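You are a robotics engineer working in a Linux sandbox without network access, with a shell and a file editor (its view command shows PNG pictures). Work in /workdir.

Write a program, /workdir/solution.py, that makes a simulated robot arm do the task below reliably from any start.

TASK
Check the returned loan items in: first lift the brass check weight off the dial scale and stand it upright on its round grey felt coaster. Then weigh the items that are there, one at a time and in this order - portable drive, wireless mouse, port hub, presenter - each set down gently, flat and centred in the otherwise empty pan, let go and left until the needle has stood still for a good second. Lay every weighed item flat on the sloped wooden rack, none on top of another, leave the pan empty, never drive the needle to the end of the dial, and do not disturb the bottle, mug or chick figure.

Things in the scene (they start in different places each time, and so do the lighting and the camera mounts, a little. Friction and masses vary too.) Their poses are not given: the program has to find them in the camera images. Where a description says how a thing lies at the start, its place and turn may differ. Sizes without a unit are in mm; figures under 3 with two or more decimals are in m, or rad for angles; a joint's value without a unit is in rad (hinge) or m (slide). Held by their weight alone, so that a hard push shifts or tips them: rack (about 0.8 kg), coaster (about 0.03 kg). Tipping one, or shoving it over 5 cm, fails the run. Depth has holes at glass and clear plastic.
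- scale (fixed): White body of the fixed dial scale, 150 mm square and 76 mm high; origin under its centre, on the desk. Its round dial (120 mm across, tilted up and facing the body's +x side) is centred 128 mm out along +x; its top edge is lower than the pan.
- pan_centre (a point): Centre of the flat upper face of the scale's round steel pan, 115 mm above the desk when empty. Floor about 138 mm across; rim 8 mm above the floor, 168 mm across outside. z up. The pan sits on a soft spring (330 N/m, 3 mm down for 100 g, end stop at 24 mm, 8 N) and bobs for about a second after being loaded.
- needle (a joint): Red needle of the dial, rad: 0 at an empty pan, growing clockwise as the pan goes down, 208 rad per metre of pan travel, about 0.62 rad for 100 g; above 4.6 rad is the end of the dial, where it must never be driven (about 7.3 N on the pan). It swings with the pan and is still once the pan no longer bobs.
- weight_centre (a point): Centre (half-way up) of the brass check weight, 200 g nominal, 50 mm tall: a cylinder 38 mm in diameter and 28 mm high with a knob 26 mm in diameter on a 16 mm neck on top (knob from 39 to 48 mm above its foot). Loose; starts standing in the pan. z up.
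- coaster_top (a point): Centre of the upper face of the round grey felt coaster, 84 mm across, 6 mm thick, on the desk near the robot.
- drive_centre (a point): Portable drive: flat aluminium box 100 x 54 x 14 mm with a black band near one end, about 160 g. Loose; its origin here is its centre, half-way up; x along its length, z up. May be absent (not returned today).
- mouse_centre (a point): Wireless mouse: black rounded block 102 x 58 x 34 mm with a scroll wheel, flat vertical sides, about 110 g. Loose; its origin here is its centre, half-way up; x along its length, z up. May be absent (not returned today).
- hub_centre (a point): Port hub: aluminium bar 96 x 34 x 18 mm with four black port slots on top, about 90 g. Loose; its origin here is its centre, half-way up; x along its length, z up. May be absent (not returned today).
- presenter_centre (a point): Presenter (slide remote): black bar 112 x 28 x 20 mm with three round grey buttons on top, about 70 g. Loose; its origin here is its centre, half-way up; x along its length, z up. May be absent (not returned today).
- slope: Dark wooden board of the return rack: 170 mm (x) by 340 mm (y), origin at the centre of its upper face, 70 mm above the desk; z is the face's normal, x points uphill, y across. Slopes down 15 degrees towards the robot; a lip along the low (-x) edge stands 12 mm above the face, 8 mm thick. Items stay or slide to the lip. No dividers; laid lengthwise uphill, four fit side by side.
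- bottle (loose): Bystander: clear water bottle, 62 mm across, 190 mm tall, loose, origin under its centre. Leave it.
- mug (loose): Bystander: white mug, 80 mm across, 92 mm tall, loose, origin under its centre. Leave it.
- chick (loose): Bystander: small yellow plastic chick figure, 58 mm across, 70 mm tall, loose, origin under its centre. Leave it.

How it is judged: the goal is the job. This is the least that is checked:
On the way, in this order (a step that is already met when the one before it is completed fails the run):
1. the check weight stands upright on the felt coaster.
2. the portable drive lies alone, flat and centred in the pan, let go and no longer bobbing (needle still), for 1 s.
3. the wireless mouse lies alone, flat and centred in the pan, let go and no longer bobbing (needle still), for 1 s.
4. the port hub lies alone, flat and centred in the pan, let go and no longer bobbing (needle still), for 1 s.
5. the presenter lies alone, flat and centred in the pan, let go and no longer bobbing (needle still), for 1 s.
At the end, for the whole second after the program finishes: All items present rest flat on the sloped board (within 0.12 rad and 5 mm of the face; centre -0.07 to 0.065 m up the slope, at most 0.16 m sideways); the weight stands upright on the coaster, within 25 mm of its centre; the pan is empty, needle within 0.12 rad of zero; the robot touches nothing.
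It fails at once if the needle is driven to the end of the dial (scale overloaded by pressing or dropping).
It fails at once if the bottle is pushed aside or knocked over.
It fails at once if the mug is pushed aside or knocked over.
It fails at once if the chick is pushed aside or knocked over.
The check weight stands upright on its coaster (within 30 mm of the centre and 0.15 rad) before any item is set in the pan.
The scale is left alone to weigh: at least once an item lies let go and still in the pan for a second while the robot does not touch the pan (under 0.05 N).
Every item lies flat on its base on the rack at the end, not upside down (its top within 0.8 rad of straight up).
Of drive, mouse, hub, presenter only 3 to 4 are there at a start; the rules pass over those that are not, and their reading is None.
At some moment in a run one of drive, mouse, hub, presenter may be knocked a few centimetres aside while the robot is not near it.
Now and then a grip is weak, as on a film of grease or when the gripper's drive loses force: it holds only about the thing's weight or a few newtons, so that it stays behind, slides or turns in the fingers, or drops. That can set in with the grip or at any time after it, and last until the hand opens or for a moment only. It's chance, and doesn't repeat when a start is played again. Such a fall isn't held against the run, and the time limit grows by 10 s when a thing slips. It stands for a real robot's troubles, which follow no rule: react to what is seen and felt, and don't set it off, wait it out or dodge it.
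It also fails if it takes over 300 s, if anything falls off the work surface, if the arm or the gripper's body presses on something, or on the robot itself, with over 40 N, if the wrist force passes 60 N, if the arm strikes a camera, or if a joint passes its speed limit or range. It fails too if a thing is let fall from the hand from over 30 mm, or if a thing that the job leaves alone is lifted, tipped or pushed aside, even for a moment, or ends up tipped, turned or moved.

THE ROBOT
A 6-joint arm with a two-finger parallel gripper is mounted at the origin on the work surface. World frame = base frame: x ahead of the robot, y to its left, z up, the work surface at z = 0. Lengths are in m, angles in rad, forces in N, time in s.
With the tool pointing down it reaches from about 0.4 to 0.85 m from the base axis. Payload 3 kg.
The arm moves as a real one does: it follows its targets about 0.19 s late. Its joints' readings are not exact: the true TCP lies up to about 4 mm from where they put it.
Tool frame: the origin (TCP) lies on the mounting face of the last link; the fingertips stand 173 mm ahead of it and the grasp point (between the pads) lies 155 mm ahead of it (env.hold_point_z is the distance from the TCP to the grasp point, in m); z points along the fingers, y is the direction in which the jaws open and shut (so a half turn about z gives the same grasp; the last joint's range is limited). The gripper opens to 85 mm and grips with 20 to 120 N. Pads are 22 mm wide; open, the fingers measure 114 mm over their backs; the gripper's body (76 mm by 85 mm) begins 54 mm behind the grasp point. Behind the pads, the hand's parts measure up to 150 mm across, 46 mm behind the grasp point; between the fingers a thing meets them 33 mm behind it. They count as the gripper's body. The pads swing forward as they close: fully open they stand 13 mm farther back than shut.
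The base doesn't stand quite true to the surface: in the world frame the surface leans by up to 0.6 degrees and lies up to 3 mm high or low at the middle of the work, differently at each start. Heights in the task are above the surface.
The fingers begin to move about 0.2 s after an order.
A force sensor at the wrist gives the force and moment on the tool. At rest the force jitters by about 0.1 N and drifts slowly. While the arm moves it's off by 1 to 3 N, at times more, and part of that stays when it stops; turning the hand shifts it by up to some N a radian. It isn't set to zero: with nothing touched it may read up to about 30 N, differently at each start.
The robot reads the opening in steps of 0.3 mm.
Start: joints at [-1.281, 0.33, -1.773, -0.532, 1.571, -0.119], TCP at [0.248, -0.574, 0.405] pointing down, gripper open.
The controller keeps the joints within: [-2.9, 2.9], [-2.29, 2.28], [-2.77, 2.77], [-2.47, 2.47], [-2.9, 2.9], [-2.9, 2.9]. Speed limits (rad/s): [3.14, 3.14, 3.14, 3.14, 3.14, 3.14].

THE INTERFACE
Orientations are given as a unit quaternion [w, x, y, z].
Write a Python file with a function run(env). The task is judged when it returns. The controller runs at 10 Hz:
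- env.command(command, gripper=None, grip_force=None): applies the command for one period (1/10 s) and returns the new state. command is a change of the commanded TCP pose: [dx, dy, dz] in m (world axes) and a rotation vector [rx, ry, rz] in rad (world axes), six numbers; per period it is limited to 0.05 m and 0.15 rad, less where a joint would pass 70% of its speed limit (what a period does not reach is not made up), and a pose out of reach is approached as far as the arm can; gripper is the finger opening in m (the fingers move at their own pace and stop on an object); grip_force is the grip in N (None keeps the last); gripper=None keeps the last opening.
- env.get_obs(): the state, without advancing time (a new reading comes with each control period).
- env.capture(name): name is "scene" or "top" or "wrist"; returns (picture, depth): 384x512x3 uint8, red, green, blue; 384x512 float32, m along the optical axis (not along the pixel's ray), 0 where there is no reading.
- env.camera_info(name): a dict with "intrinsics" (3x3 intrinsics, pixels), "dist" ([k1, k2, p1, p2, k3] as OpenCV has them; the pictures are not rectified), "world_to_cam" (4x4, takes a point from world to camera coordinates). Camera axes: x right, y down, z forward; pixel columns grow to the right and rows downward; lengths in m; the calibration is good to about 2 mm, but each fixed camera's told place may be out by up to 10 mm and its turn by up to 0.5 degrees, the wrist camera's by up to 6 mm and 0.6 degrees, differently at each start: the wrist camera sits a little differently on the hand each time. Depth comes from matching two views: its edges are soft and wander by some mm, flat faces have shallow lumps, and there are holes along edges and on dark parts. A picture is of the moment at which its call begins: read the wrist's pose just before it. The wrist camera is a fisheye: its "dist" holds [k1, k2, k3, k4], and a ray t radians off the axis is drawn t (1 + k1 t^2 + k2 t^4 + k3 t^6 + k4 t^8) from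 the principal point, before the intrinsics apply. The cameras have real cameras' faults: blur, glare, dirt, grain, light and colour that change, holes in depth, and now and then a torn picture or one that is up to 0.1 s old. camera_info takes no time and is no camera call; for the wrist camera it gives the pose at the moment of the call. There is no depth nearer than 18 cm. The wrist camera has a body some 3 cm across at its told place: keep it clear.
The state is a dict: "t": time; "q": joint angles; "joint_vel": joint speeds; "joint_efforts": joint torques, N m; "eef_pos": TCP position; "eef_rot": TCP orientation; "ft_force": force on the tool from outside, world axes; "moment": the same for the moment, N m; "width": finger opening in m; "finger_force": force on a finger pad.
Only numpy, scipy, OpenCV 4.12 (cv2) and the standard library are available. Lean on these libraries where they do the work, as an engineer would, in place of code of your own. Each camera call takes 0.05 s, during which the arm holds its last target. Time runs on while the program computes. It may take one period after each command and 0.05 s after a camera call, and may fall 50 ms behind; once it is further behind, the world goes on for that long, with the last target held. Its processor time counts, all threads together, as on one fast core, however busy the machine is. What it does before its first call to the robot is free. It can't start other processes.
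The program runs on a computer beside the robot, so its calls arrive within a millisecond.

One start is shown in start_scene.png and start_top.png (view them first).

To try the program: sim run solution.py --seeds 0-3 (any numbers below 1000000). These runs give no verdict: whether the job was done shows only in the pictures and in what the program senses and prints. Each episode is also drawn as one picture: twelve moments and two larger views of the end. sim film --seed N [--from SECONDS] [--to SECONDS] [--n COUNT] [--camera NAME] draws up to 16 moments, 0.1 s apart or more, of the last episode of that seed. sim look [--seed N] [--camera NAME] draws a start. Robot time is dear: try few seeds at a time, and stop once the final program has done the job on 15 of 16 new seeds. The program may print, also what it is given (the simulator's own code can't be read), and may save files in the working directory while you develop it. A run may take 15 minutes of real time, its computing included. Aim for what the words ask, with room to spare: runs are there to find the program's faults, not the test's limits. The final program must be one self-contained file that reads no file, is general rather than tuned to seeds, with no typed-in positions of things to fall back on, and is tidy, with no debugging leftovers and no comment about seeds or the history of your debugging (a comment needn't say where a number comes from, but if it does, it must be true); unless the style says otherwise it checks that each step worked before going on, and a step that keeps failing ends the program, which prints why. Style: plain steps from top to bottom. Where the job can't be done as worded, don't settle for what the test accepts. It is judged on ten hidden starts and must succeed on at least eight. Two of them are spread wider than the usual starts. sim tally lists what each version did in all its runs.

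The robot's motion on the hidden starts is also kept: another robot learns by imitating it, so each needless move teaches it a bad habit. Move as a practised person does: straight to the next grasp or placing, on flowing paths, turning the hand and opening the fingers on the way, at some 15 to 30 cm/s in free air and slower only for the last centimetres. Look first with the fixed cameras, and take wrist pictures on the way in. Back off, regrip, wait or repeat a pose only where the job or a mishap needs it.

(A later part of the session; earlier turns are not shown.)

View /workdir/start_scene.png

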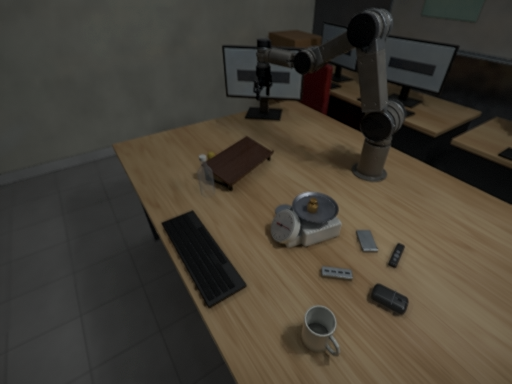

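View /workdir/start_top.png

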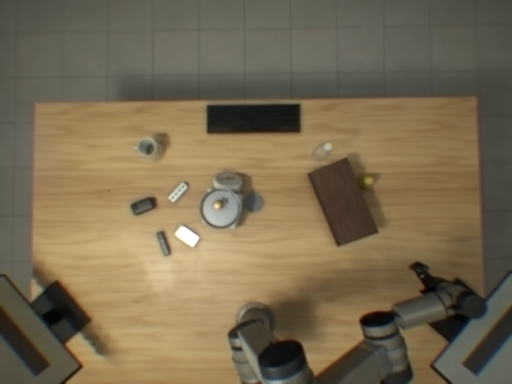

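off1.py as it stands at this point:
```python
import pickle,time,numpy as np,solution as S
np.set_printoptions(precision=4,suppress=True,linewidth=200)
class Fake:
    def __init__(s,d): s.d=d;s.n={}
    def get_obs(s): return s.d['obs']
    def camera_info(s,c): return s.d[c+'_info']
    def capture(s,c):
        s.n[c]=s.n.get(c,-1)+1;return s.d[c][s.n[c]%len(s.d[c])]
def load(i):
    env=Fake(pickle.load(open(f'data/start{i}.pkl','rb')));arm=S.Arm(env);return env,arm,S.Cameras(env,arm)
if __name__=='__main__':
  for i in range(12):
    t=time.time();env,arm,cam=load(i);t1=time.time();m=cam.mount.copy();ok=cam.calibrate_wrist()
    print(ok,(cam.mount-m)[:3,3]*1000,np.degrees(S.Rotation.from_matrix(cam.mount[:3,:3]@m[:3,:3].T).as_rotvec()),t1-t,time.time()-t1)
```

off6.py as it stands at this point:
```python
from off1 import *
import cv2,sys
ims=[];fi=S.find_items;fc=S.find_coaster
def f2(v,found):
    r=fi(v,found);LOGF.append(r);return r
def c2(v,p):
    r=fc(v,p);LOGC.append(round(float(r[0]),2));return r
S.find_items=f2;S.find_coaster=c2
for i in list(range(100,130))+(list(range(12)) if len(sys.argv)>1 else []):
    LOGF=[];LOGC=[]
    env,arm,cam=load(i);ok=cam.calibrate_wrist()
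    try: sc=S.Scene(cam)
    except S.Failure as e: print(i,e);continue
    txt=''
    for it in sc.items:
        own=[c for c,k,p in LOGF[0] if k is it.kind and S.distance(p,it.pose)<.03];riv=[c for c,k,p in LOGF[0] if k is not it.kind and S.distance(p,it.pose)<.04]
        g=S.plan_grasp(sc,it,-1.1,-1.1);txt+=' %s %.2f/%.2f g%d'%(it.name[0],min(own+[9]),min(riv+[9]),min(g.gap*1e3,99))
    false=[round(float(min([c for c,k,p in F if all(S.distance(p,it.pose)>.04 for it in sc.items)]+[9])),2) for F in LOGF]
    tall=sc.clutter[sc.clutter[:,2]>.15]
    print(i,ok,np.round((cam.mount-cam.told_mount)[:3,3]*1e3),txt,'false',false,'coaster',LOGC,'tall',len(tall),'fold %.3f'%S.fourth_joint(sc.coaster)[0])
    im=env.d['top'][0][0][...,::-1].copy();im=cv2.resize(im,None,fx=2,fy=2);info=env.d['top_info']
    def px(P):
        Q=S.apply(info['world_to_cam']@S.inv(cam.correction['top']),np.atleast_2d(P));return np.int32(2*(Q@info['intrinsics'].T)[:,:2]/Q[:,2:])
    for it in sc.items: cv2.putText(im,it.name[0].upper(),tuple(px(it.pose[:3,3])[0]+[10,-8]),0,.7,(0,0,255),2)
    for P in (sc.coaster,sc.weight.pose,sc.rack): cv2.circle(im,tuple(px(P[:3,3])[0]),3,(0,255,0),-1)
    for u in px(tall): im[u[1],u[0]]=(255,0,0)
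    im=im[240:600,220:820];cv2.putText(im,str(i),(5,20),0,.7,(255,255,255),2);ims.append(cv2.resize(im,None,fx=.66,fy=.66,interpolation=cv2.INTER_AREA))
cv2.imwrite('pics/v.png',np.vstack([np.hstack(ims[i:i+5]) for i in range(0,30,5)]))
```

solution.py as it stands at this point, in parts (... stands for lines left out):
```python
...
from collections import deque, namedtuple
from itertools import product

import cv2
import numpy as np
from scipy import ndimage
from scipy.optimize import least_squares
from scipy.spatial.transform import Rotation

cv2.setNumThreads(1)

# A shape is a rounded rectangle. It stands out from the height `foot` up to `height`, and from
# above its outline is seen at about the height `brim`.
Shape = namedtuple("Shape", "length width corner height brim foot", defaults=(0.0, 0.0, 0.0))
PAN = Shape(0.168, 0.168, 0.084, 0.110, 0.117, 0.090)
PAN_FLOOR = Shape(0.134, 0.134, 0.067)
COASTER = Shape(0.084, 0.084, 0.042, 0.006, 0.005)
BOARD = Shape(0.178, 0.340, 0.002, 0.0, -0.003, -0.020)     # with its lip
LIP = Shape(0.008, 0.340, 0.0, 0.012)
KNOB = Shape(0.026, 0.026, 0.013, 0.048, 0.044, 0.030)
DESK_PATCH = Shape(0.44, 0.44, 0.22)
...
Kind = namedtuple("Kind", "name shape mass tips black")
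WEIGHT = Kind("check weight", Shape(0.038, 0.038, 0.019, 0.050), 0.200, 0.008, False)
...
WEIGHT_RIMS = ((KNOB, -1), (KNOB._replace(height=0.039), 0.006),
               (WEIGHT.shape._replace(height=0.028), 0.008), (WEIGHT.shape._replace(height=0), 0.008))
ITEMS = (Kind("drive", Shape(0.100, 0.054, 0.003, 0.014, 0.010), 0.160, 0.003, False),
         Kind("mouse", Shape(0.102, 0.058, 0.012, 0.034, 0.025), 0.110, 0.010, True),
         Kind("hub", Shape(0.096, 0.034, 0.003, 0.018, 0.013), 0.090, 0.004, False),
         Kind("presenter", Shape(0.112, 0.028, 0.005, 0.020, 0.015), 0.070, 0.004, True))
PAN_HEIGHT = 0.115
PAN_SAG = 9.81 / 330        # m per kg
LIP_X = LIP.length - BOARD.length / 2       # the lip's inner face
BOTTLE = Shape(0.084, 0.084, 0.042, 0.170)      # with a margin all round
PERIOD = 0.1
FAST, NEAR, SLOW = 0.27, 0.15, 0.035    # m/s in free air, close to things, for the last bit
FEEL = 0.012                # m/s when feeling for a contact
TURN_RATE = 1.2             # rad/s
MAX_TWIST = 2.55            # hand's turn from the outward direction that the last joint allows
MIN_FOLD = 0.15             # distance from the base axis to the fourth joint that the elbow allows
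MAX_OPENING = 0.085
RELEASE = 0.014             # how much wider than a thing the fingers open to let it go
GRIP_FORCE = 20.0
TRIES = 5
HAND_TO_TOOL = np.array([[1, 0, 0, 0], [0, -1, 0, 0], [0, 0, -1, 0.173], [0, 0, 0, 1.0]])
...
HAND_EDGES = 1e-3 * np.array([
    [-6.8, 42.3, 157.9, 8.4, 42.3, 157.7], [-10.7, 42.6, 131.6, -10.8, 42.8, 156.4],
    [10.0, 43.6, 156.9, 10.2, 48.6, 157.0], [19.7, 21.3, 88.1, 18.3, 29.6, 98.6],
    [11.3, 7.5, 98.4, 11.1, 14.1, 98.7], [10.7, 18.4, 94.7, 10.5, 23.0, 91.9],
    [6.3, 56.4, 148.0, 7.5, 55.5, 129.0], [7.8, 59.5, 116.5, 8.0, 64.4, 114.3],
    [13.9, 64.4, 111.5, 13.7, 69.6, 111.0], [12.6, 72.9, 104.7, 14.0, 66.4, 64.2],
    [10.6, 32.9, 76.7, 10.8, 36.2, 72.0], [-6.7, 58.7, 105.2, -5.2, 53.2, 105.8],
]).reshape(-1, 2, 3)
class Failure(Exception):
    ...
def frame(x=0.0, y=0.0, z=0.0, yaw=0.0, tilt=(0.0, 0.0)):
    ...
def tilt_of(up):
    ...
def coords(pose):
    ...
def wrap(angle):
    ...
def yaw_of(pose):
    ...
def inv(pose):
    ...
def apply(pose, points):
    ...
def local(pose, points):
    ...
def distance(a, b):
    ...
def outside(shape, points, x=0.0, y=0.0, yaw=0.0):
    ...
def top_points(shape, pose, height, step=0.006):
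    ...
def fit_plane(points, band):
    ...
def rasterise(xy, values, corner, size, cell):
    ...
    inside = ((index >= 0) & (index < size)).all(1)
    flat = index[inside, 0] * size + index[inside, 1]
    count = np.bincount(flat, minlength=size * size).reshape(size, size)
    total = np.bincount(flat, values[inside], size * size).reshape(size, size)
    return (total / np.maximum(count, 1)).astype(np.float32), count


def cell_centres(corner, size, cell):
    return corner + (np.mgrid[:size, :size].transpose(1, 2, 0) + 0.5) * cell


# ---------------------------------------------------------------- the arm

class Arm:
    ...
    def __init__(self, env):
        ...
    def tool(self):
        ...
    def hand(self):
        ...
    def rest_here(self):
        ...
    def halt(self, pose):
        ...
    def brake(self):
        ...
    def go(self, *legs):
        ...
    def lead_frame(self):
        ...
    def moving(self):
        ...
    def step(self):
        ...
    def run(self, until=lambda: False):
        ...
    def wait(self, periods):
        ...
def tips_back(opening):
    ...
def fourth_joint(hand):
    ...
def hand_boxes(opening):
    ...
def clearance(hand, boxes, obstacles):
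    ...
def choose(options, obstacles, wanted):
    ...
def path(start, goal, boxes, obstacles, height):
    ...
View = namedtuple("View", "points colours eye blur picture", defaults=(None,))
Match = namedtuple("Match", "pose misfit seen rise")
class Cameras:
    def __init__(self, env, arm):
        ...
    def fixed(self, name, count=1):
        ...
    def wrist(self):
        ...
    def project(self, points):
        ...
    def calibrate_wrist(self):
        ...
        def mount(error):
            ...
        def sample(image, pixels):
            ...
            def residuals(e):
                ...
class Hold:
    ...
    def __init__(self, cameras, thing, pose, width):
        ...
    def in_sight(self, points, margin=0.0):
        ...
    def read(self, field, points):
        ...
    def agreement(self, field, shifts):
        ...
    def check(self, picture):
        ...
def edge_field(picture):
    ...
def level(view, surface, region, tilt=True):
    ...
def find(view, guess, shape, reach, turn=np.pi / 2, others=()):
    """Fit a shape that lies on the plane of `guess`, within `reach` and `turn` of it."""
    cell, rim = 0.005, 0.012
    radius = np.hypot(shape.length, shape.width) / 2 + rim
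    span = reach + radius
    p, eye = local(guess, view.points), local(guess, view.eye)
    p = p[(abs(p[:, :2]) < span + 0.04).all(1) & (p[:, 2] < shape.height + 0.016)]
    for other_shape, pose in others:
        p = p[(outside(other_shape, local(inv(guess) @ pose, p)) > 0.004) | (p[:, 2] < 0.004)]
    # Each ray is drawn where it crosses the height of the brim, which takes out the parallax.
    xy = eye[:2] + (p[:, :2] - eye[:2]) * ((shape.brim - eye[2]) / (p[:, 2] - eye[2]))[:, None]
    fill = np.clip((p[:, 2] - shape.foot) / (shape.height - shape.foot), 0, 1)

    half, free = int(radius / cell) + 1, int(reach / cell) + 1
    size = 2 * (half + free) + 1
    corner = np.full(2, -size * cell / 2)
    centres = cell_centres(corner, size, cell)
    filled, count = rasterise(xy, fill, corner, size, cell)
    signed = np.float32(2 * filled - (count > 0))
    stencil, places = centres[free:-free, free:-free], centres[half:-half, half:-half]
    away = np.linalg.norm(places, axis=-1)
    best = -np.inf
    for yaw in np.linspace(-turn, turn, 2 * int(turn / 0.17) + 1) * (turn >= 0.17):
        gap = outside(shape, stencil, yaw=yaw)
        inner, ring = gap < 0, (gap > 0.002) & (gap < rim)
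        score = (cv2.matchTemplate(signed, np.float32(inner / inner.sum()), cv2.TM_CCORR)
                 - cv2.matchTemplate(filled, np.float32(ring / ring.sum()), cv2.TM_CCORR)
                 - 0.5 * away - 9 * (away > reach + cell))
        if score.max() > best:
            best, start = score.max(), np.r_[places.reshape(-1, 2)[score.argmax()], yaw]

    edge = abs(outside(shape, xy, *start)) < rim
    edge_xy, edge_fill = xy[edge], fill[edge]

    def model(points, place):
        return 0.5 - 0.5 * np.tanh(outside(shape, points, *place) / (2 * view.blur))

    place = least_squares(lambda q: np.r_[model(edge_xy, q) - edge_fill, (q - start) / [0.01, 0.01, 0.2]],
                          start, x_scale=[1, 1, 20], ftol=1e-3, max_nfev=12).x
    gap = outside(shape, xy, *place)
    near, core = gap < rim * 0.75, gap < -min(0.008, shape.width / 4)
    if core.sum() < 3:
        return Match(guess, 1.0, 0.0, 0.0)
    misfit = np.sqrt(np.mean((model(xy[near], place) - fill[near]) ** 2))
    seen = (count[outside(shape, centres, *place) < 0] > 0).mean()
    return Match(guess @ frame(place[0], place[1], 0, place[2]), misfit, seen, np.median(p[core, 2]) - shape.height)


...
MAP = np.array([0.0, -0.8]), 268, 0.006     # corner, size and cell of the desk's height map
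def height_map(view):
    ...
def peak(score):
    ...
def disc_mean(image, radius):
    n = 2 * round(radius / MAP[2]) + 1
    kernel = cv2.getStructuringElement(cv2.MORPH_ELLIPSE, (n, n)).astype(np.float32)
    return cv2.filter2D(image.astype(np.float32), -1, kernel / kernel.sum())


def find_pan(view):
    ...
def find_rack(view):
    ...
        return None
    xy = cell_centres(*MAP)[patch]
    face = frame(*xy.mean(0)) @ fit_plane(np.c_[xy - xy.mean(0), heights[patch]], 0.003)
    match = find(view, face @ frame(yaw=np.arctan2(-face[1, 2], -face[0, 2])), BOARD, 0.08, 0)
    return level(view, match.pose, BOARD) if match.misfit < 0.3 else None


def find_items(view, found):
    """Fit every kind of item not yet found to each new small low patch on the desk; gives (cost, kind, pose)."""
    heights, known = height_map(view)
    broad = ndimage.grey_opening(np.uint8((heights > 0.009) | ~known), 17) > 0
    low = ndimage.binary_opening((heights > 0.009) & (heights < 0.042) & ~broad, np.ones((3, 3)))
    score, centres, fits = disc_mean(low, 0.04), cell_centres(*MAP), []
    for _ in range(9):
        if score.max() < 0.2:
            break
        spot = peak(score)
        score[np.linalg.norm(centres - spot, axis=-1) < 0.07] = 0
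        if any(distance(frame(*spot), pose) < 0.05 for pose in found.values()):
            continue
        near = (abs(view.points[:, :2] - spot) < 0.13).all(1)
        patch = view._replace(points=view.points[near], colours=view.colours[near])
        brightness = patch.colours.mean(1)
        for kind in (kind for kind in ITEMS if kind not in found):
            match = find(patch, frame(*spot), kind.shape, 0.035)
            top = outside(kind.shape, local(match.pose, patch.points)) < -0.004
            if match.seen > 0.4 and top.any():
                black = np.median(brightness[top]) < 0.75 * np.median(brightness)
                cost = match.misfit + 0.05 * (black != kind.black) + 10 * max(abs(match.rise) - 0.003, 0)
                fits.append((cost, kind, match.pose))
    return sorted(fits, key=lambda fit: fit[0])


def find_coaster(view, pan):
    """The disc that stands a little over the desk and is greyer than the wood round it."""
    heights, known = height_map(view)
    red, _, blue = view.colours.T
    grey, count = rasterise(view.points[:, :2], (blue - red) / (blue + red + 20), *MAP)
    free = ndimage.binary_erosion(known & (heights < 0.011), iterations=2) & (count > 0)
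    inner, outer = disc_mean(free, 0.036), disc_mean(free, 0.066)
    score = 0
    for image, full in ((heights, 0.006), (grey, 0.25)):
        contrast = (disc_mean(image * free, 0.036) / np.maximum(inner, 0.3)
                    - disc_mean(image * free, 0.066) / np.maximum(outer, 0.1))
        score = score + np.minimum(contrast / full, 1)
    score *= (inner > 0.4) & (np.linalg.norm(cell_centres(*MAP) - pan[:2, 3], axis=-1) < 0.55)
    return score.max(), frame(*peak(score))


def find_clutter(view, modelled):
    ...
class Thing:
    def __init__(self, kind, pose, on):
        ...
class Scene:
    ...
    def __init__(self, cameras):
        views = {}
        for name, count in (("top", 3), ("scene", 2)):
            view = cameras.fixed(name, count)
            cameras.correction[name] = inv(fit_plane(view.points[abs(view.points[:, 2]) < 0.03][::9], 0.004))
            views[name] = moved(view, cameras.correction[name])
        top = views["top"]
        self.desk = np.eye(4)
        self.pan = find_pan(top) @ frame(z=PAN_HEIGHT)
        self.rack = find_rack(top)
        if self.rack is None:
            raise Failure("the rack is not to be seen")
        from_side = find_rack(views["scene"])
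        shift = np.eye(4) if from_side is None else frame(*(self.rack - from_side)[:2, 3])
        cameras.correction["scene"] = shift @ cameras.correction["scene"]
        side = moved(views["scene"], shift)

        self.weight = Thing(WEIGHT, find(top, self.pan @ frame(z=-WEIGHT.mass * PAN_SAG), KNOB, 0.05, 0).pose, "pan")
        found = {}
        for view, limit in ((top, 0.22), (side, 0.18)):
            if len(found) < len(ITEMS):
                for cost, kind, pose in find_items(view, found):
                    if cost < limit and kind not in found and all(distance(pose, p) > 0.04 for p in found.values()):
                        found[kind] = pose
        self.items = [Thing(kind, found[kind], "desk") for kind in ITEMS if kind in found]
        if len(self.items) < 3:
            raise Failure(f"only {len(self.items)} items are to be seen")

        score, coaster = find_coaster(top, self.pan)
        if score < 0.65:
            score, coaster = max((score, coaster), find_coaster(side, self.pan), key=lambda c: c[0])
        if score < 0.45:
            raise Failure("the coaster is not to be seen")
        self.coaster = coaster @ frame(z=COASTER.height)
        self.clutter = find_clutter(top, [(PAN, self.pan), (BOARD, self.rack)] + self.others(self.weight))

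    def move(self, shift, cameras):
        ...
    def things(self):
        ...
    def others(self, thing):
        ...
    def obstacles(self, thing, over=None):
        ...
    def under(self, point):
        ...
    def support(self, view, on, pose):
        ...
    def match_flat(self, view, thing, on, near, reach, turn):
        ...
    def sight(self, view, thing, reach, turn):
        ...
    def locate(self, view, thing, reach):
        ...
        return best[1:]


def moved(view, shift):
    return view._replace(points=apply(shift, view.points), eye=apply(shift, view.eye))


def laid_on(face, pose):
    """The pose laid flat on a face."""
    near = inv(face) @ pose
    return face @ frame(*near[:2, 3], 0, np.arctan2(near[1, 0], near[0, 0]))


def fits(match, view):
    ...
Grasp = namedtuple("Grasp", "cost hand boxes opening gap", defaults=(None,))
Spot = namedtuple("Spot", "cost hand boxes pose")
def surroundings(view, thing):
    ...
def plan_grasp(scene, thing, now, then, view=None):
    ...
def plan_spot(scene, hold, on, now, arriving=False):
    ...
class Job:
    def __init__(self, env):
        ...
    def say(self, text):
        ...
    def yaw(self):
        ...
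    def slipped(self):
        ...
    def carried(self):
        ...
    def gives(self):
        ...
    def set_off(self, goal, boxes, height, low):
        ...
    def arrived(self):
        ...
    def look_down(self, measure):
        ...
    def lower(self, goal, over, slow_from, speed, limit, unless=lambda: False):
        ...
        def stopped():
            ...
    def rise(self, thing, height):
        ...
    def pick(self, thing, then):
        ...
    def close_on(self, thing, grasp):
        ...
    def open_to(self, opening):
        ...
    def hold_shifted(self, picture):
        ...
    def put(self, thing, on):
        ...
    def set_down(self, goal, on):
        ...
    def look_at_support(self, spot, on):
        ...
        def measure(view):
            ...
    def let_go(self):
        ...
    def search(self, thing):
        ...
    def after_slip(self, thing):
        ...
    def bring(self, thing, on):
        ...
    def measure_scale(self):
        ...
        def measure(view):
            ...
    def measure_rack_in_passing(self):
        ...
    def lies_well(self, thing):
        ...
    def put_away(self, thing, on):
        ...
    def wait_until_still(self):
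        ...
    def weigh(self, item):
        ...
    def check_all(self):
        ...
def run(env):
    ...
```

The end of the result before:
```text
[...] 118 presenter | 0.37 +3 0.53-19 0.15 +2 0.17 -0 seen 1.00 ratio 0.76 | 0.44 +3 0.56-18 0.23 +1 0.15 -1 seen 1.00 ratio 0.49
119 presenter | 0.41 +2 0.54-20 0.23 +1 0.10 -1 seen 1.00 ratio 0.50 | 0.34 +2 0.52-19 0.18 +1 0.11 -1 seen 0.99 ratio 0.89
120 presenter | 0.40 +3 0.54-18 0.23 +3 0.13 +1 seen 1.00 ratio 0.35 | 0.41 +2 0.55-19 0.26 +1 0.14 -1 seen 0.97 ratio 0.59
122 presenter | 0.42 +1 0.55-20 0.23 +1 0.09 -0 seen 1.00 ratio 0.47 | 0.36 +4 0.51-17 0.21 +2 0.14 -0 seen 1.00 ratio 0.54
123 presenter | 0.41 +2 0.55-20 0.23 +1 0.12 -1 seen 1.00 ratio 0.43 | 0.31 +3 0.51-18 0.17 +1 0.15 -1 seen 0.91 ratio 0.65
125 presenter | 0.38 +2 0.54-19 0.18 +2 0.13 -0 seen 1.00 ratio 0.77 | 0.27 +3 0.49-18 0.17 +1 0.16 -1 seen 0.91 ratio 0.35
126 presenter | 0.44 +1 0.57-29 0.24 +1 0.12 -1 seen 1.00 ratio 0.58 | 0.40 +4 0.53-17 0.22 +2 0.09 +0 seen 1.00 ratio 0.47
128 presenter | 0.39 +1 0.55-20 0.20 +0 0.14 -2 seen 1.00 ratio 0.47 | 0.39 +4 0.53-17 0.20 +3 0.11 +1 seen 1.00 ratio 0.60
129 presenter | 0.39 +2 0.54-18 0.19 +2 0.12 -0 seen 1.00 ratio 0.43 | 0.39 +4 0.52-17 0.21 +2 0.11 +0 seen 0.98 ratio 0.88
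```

```bash
cd /workdir && python3 - <<'E'
s=open('solution.py').read()
old=s[s.index("def find_items(view, found):"):s.index("def find_coaster")]
new='''def lightness(views, shape, pose):
    """Brightness of a shape's upper face against what is round it, over the views that show it."""
    ratios = []
    for view in views:
        p, brightness = local(pose, view.points), view.colours.mean(1)
        top = (outside(shape, p) < -0.004) & (p[:, 2] > shape.height / 2)
        if top.sum() > 10:
            ratios.append((np.median(brightness[top]) + 1) / (np.median(brightness) + 1))
    return np.exp(np.mean(np.log(ratios))) if ratios else None


def find_items(view, other_view, found):
    """Fit every kind of item not yet found to each new small low patch on the desk; gives (cost, kind, pose)."""
    heights, known = height_map(view)
    broad = ndimage.grey_opening(np.uint8((heights > 0.009) | ~known), 17) > 0
    low = ndimage.binary_opening((heights > 0.009) & (heights < 0.042) & ~broad, np.ones((3, 3)))
    score, centres, candidates = disc_mean(low, 0.04), cell_centres(*MAP), []
    for _ in range(9):
        if score.max() < 0.2:
            break
        spot = peak(score)
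        score[np.linalg.norm(centres - spot, axis=-1) < 0.07] = 0
        if any(distance(frame(*spot), pose) < 0.05 for pose in found.values()):
            continue
        patches = [cut_out(view, spot, 0.13), cut_out(other_view, spot, 0.13)]
        for kind in (kind for kind in ITEMS if kind not in found):
            match = find(patches[0], frame(*spot), kind.shape, 0.035)
            cost = match.misfit + 10 * max(abs(match.rise) - 0.003, 0)
            light = lightness(patches, kind.shape, match.pose) if cost < 0.25 and match.seen > 0.4 else None
            if light is not None:
                wrong_colour = np.clip((light - 0.75) / (0.2 if kind.black else -0.2), 0, 1)
                candidates.append((cost + 0.08 * wrong_colour, kind, match.pose))
    return sorted(candidates, key=lambda candidate: candidate[0])


'''
s=s.replace(old,new)
s=s.replace("""        for view, limit in ((top, 0.22), (side, 0.18)):""","""        for view, other_view, limit in ((top, side, 0.22), (side, top, 0.18)):""")
s=s.replace("find_items(view, found):\n                    if","find_items(view, other_view, found):\n                    if")
s=s.replace('''def laid_on(face''','''def cut_out(view, spot, span):
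    near = (abs(view.points[:, 0] - spot[0]) < span) & (abs(view.points[:, 1] - spot[1]) < span)
    return view._replace(points=view.points[near], colours=view.colours[near])


def laid_on(face''')
open('solution.py','w').write(s)
s=open('off6.py').read().replace("def f2(v,found):\n    r=fi(v,found)","def f2(v,o,found):\n    r=fi(v,o,found)")
open('off6.py','w').write(s)
E
export OMP_NUM_THREADS=1 OPENBLAS_NUM_THREADS=1; python3 off6.py all
python3 - <<'E'
from off1 import *
import cProfile,pstats
env,arm,cam=load(103)
pr=cProfile.Profile();pr.enable();cam.calibrate_wrist();sc=S.Scene(cam);pr.disable()
pstats.Stats(pr).sort_stats('cumtime').print_stats(25)
E
```

```text
100 True [ 5.  1. -1.]  d 0.17/9.00 g39 h 0.14/9.00 g44 p 0.14/0.26 g21 false [9.0, 9.0] coaster [1.16] tall 114 fold 0.293
101 True [4. 0. 0.]  m 0.13/9.00 g29 h 0.15/9.00 g9 p 0.11/0.27 g35 false [9.0, 9.0] coaster [1.04] tall 121 fold 0.182
102 True [ 0.  2. -7.]  d 0.13/9.00 g49 m 0.12/9.00 g99 h 0.11/0.23 g67 false [9.0, 9.0] coaster [1.11] tall 114 fold 0.225
103 True [ 4. -2. -2.]  d 0.13/9.00 g32 m 0.12/9.00 g99 p 0.11/0.29 g36 false [9.0, 9.0] coaster [0.81] tall 120 fold 0.189
104 True [ 5.  2. -0.]  m 0.08/9.00 g80 h 0.12/0.27 g12 p 0.10/0.28 g12 false [9.0, 9.0] coaster [1.05] tall 108 fold 0.191
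105 True [ 1. -4. -1.]  d 0.11/9.00 g56 m 0.09/9.00 g53 h 0.15/9.00 g51 p 0.15/0.26 g35 false [9.0] coaster [0.99] tall 114 fold 0.249
106 True [ 1. -1.  0.]  d 0.13/9.00 g13 m 0.08/9.00 g43 h 0.11/0.32 g18 false [9.0, 9.0] coaster [0.98] tall 112 fold 0.193
107 True [ 3. -1. -3.]  d 0.12/9.00 g52 m 0.10/9.00 g35 p 0.12/0.24 g55 false [9.0, 9.0] coaster [0.97] tall 113 fold 0.230
108 True [ 6.  1. -5.]  m 0.10/9.00 g27 h 0.13/0.31 g29 p 0.11/0.28 g35 false [9.0, 9.0] coaster [0.88] tall 111 fold 0.184
109 True [ 1. -4. -1.]  d 0.14/9.00 g73 m 0.10/9.00 g59 h 0.11/0.29 g22 p 0.11/0.27 g2 false [9.0] coaster [0.95] tall 124 fold 0.253
110 True [5. 0. 1.]  d 0.13/9.00 g40 h 0.12/0.24 g42 p 0.09/0.31 g77 false [9.0, 9.0] coaster [0.98] tall 113 fold 0.258
111 True [ 4. -0. -1.]  m 0.10/9.00 g66 h 0.13/0.32 g38 p 0.12/0.27 g48 false [9.0, 9.0] coaster [0.95] tall 110 fold 0.193
112 True [ 1. -2. -0.]  d 0.16/9.00 g28 m 0.09/9.00 g42 h 0.15/9.00 g70 false [9.0, 9.0] coaster [1.13] tall 107 fold 0.303
113 True [-3.  1. -2.]  d 0.13/9.00 g14 m 0.12/9.00 g86 h 0.12/0.27 g49 p 0.12/0.30 g10 false [9.0] coaster [0.99] tall 119 fold 0.197
114 True [ 4.  0. -4.]  d 0.11/9.00 g99 m 0.10/9.00 g76 h 0.11/0.25 g53 p 0.13/0.29 g38 false [9.0] coaster [1.09] tall 107 fold 0.266
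115 True [ 1.  0. -7.]  d 0.12/9.00 g51 m 0.12/9.00 g27 h 0.10/0.29 g60 p 0.14/0.29 g55 false [9.0] coaster [1.1] tall 114 fold 0.192
116 True [-2.  3. -2.]  d 0.15/9.00 g14 m 0.12/9.00 g99 h 0.16/0.32 g12 p 0.17/0.31 g30 false [9.0] coaster [0.87] tall 109 fold 0.213
117 True [ 0.  1. -7.]  d 0.16/9.00 g16 m 0.11/9.00 g70 p 0.11/0.28 g46 false [9.0, 9.0] coaster [0.95] tall 112 fold 0.240
118 True [ 1.  2. -4.]  d 0.16/9.00 g67 m 0.11/9.00 g15 h 0.12/0.27 g20 p 0.17/0.21 g77 false [9.0] coaster [0.93] tall 108 fold 0.197
119 True [ 6. -1.  1.]  d 0.12/9.00 g94 m 0.14/9.00 g35 h 0.13/0.31 g19 p 0.10/0.25 g42 false [9.0] coaster [0.95] tall 106 fold 0.205
120 True [ 2.  3. -3.]  d 0.11/9.00 g22 h 0.14/9.00 g9 p 0.13/0.31 g17 false [9.0, 9.0] coaster [0.98] tall 112 fold 0.194
121 True [-1. -3.  0.]  d 0.13/9.00 g36 m 0.12/9.00 g33 h 0.10/0.30 g99 false [9.0, 9.0] coaster [0.98] tall 108 fold 0.190
122 True [ 4. -1. -5.]  d 0.14/9.00 g67 m 0.11/9.00 g34 h 0.11/0.29 g52 p 0.09/0.31 g71 false [9.0] coaster [0.93] tall 110 fold 0.301
123 True [3. 1. 1.]  d 0.12/9.00 g64 m 0.07/9.00 g94 h 0.15/0.24 g48 p 0.12/0.31 g21 false [9.0] coaster [1.01] tall 110 fold 0.201
124 True [ 6.  0. -3.]  d 0.12/9.00 g67 m 0.09/9.00 g96 h 0.11/0.24 g99 false [9.0, 9.0] coaster [1.05] tall 111 fold 0.229
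125 True [ 1. -2. -1.]  d 0.14/9.00 g20 m 0.09/9.00 g76 h 0.09/0.29 g31 p 0.13/0.26 g44 false [9.0] coaster [0.72] tall 114 fold 0.242
126 True [ 4.  3. -2.]  d 0.14/9.00 g30 m 0.11/9.00 g14 h 0.11/0.32 g28 p 0.12/9.00 g13 false [9.0] coaster [1.07] tall 105 fold 0.304
127 True [ 4.  1. -4.]  d 0.15/9.00 g29 m 0.09/9.00 g23 h 0.13/0.28 g9 false [9.0, 9.0] coaster [0.89] tall 114 fold 0.257
128 True [-2. -4. -2.]  m 0.07/9.00 g27 h 0.13/0.30 g44 p 0.14/0.27 g45 false [9.0, 9.0] coaster [1.14] tall 127 fold 0.223
129 True [ 4.  2. -4.]  d 0.11/9.00 g40 m 0.11/9.00 g54 p 0.12/0.23 g15 false [9.0, 9.0] coaster [0.96] tall 107 fold 0.206
0 True [ 5. -2.  0.]  d 0.13/9.00 g99 m 0.14/9.00 g26 h 0.11/0.29 g37 p 0.10/0.25 g16 false [9.0] coaster [0.78] tall 119 fold 0.309
1 True [ 4.  4. -1.]  m 0.09/9.00 g99 h 0.11/0.27 g42 p 0.14/0.24 g65 false [9.0, 9.0] coaster [0.94] tall 111 fold 0.193
2 True [ 6. -0. -2.]  m 0.14/9.00 g91 h 0.14/0.25 g68 p 0.11/0.30 g50 false [9.0, 9.0] coaster [0.98] tall 113 fold 0.317
3 True [ 1. -1.  1.]  d 0.14/9.00 g90 m 0.07/9.00 g86 h 0.13/0.26 g25 p 0.11/0.27 g43 false [9.0] coaster [0.86] tall 117 fold 0.326
4 True [ 1.  0. -6.]  d 0.16/9.00 g99 m 0.10/9.00 g54 h 0.12/0.29 g19 p 0.12/0.28 g52 false [9.0] coaster [1.22] tall 110 fold 0.181
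5 True [-2. -1. -4.]  d 0.16/9.00 g33 m 0.10/9.00 g67 h 0.11/0.28 g26 p 0.12/0.30 g47 false [9.0] coaster [1.2] tall 119 fold 0.228
6 True [ 1. -2.  2.]  d 0.14/9.00 g51 m 0.10/9.00 g99 h 0.14/0.32 g20 p 0.09/0.28 g99 false [9.0] coaster [0.98] tall 117 fold 0.194
7 True [ 1.  2. -1.]  d 0.16/9.00 g19 m 0.12/9.00 g23 h 0.12/9.00 g34 p 0.10/0.28 g21 false [9.0] coaster [1.17] tall 104 fold 0.181
8 True [ 3.  3. -1.]  d 0.13/9.00 g99 h 0.12/0.28 g99 p 0.11/9.00 g12 false [9.0, 9.0] coaster [1.1] tall 112 fold 0.180
9 True [ 2. -2.  0.]  m 0.11/9.00 g11 h 0.13/0.31 g99 p 0.13/0.25 g43 false [9.0, 9.0] coaster [0.89] tall 113 fold 0.261
10 True [ 5.  3. -4.]  d 0.13/9.00 g29 m 0.08/9.00 g57 h 0.11/0.29 g99 p 0.12/0.28 g78 false [9.0] coaster [0.95] tall 115 fold 0.279
11 True [ 6. -0. -3.]  d 0.15/9.00 g43 m 0.11/9.00 g17 h 0.11/0.30 g32 p 0.11/0.30 g82 false [9.0] coaster [0.75] tall 115 fold 0.253
         109189 function calls (108938 primitive calls) in 1.886 seconds

   Ordered by: cumulative time
   List reduced from 391 to 25 due to restriction <25>

   ncalls  tottime  percall  cumtime  percall filename:lineno(function)
        1    0.003    0.003    1.841    1.841 /workdir/solution.py:675(__init__)
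        2    0.005    0.003    1.564    0.782 /workdir/solution.py:607(find_items)
       28    0.054    0.002    1.430    0.051 /workdir/solution.py:503(find)
      920    1.100    0.001    1.100    0.001 {matchTemplate}
        9    0.000    0.000    0.152    0.017 /workdir/solution.py:567(disc_mean)
        9    0.151    0.017    0.151    0.017 {filter2D}
        1    0.002    0.002    0.109    0.109 /workdir/solution.py:631(find_coaster)
     1290    0.069    0.000    0.073    0.000 /workdir/solution.py:124(outside)
        2    0.002    0.001    0.062    0.031 /workdir/solution.py:582(find_rack)
      700    0.004    0.000    0.058    0.000 /workdir/solution.py:540(<lambda>)
        1    0.002    0.002    0.045    0.045 /workdir/solution.py:363(calibrate_wrist)
     3544    0.043    0.000    0.043    0.000 {method 'reduce' of 'numpy.ufunc' objects}
```

```bash
cd /workdir && export OMP_NUM_THREADS=1 OPENBLAS_NUM_THREADS=1; python3 - <<'E'
import cv2,numpy as np,time
from scipy.signal import fftconvolve
cv2.setNumThreads(1)
for n,k,m in((47,31,19),(77,31,19),(119,85,1),(69,31,9),(268,27,1)):
    a=np.random.rand(n,n).astype('f');b=np.random.rand(m,k,k).astype('f')
    t=time.time();[cv2.matchTemplate(a,x,cv2.TM_CCORR) for x in b];t1=time.time();fftconvolve(a[None],b,'valid',axes=(1,2));t2=time.time();[cv2.filter2D(a,-1,x) for x in b];t3=time.time()
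    print(n,k,m,(t1-t)*1e3,(t2-t1)*1e3,(t3-t2)*1e3)
E
```

```text
47 31 19 23.259878158569336 4.476070404052734 45.68314552307129
77 31 19 6.986379623413086 105.34262657165527 52.4141788482666
119 85 1 3.476381301879883 1.7278194427490234 5.763530731201172
69 31 9 2.197742462158203 1.6732215881347656 23.188352584838867
268 27 1 0.6577968597412109 2.531766891479492 17.981290817260742
```

```bash
cd /workdir && export OMP_NUM_THREADS=1 OPENBLAS_NUM_THREADS=1; python3 - <<'E'
s=open('solution.py').read()
old=s[s.index("    best = -np.inf\n    for yaw in np.linspace(-turn"):s.index("    edge = abs(outside(shape, xy, *start))")]
new='''    yaws = np.linspace(-turn, turn, 2 * int(turn / 0.17) + 1) * (turn >= 0.17)
    gap = outside(shape, stencil, yaw=yaws[:, None, None])
    score = (stencil_means(signed, gap < 0) - stencil_means(filled, (gap > 0.002) & (gap < rim))
             - 0.5 * away - 9 * (away > reach + cell))
    k, i, j = np.unravel_index(score.argmax(), score.shape)
    start = np.r_[places[i, j], yaws[k]]

'''
s=s.replace(old,new)
s=s.replace('''def cell_centres(''','''def stencil_means(image, stencils, mode="valid"):
    """The image's mean under each of some point-symmetric stencils, laid at every place."""
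    weights = np.float32(stencils / stencils.sum((-2, -1), keepdims=True))
    return fftconvolve(np.float32(image), weights, mode, axes=(-2, -1))


def cell_centres(''')
s=s.replace("stencil_means(signed, gap","stencil_means(signed[None], gap").replace("stencil_means(filled, (gap","stencil_means(filled[None], (gap")
s=s.replace('''    kernel = cv2.getStructuringElement(cv2.MORPH_ELLIPSE, (n, n)).astype(np.float32)
    return cv2.filter2D(image.astype(np.float32), -1, kernel / kernel.sum())''','''    return stencil_means(image, cv2.getStructuringElement(cv2.MORPH_ELLIPSE, (n, n)), "same")''')
s=s.replace("from scipy.spatial","from scipy.signal import fftconvolve\nfrom scipy.spatial")
s=s.replace("    signed = np.float32(2 * filled - (count > 0))","    signed = 2 * filled - (count > 0)")
open('solution.py','w').write(s)
E
python3 - <<'E'
from off1 import *
import cProfile,pstats
env,arm,cam=load(103)
pr=cProfile.Profile();pr.enable();cam.calibrate_wrist();sc=S.Scene(cam);pr.disable()
pstats.Stats(pr).sort_stats('cumtime').print_stats('solution',16)
E
python3 off6.py | head -8
```

```text
         115783 function calls (115526 primitive calls) in 0.741 seconds

   Ordered by: cumulative time
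   List reduced from 427 to 44 due to restriction <'solution'>
   List reduced from 44 to 16 due to restriction <16>

   ncalls  tottime  percall  cumtime  percall filename:lineno(function)
        1    0.002    0.002    0.484    0.484 /workdir/solution.py:678(__init__)
        2    0.004    0.002    0.346    0.173 /workdir/solution.py:610(find_items)
       29    0.018    0.001    0.316    0.011 /workdir/solution.py:510(find)
        1    0.003    0.003    0.257    0.257 /workdir/solution.py:370(calibrate_wrist)
      166    0.216    0.001    0.216    0.001 /workdir/solution.py:116(local)
       67    0.003    0.000    0.096    0.001 /workdir/solution.py:161(stencil_means)
      692    0.004    0.000    0.055    0.000 /workdir/solution.py:544(<lambda>)
      855    0.047    0.000    0.050    0.000 /workdir/solution.py:125(outside)
        2    0.002    0.001    0.043    0.021 /workdir/solution.py:585(find_rack)
      721    0.009    0.000    0.037    0.000 /workdir/solution.py:541(model)
       37    0.025    0.001    0.036    0.001 /workdir/solution.py:151(rasterise)
        2    0.017    0.008    0.031    0.016 /workdir/solution.py:345(fixed)
        7    0.002    0.000    0.029    0.004 /workdir/solution.py:560(height_map)
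        1    0.001    0.001    0.019    0.019 /workdir/solution.py:634(find_coaster)
       20    0.016    0.001    0.018    0.001 /workdir/solution.py:806(cut_out)
        1    0.000    0.000    0.018    0.018 /workdir/solution.py:576(find_pan)


100 True [ 5.  1. -1.]  d 0.17/9.00 g39 h 0.14/9.00 g44 p 0.14/0.26 g21 false [9.0, 9.0] coaster [1.16] tall 114 fold 0.293
101 True [4. 0. 0.]  m 0.13/9.00 g29 h 0.15/9.00 g9 p 0.11/0.27 g35 false [9.0, 9.0] coaster [1.04] tall 121 fold 0.182
102 True [ 0.  2. -7.]  d 0.13/9.00 g49 m 0.12/9.00 g99 h 0.11/0.23 g67 false [9.0, 9.0] coaster [1.11] tall 114 fold 0.225
103 True [ 4. -2. -2.]  d 0.13/9.00 g32 m 0.12/9.00 g99 p 0.11/0.29 g36 false [9.0, 9.0] coaster [0.81] tall 120 fold 0.189
104 True [ 5.  2. -0.]  m 0.08/9.00 g80 h 0.12/0.27 g12 p 0.10/0.28 g12 false [9.0, 9.0] coaster [1.05] tall 108 fold 0.191
105 True [ 1. -4. -1.]  d 0.11/9.00 g56 m 0.09/9.00 g53 h 0.15/9.00 g51 p 0.15/0.26 g35 false [9.0] coaster [0.99] tall 114 fold 0.249
106 True [ 1. -1.  0.]  d 0.13/9.00 g13 m 0.08/9.00 g43 h 0.11/0.32 g18 false [9.0, 9.0] coaster [0.98] tall 112 fold 0.193
107 True [ 3. -1. -3.]  d 0.12/9.00 g52 m 0.10/9.00 g35 p 0.12/0.25 g55 false [9.0, 9.0] coaster [0.97] tall 113 fold 0.230
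```

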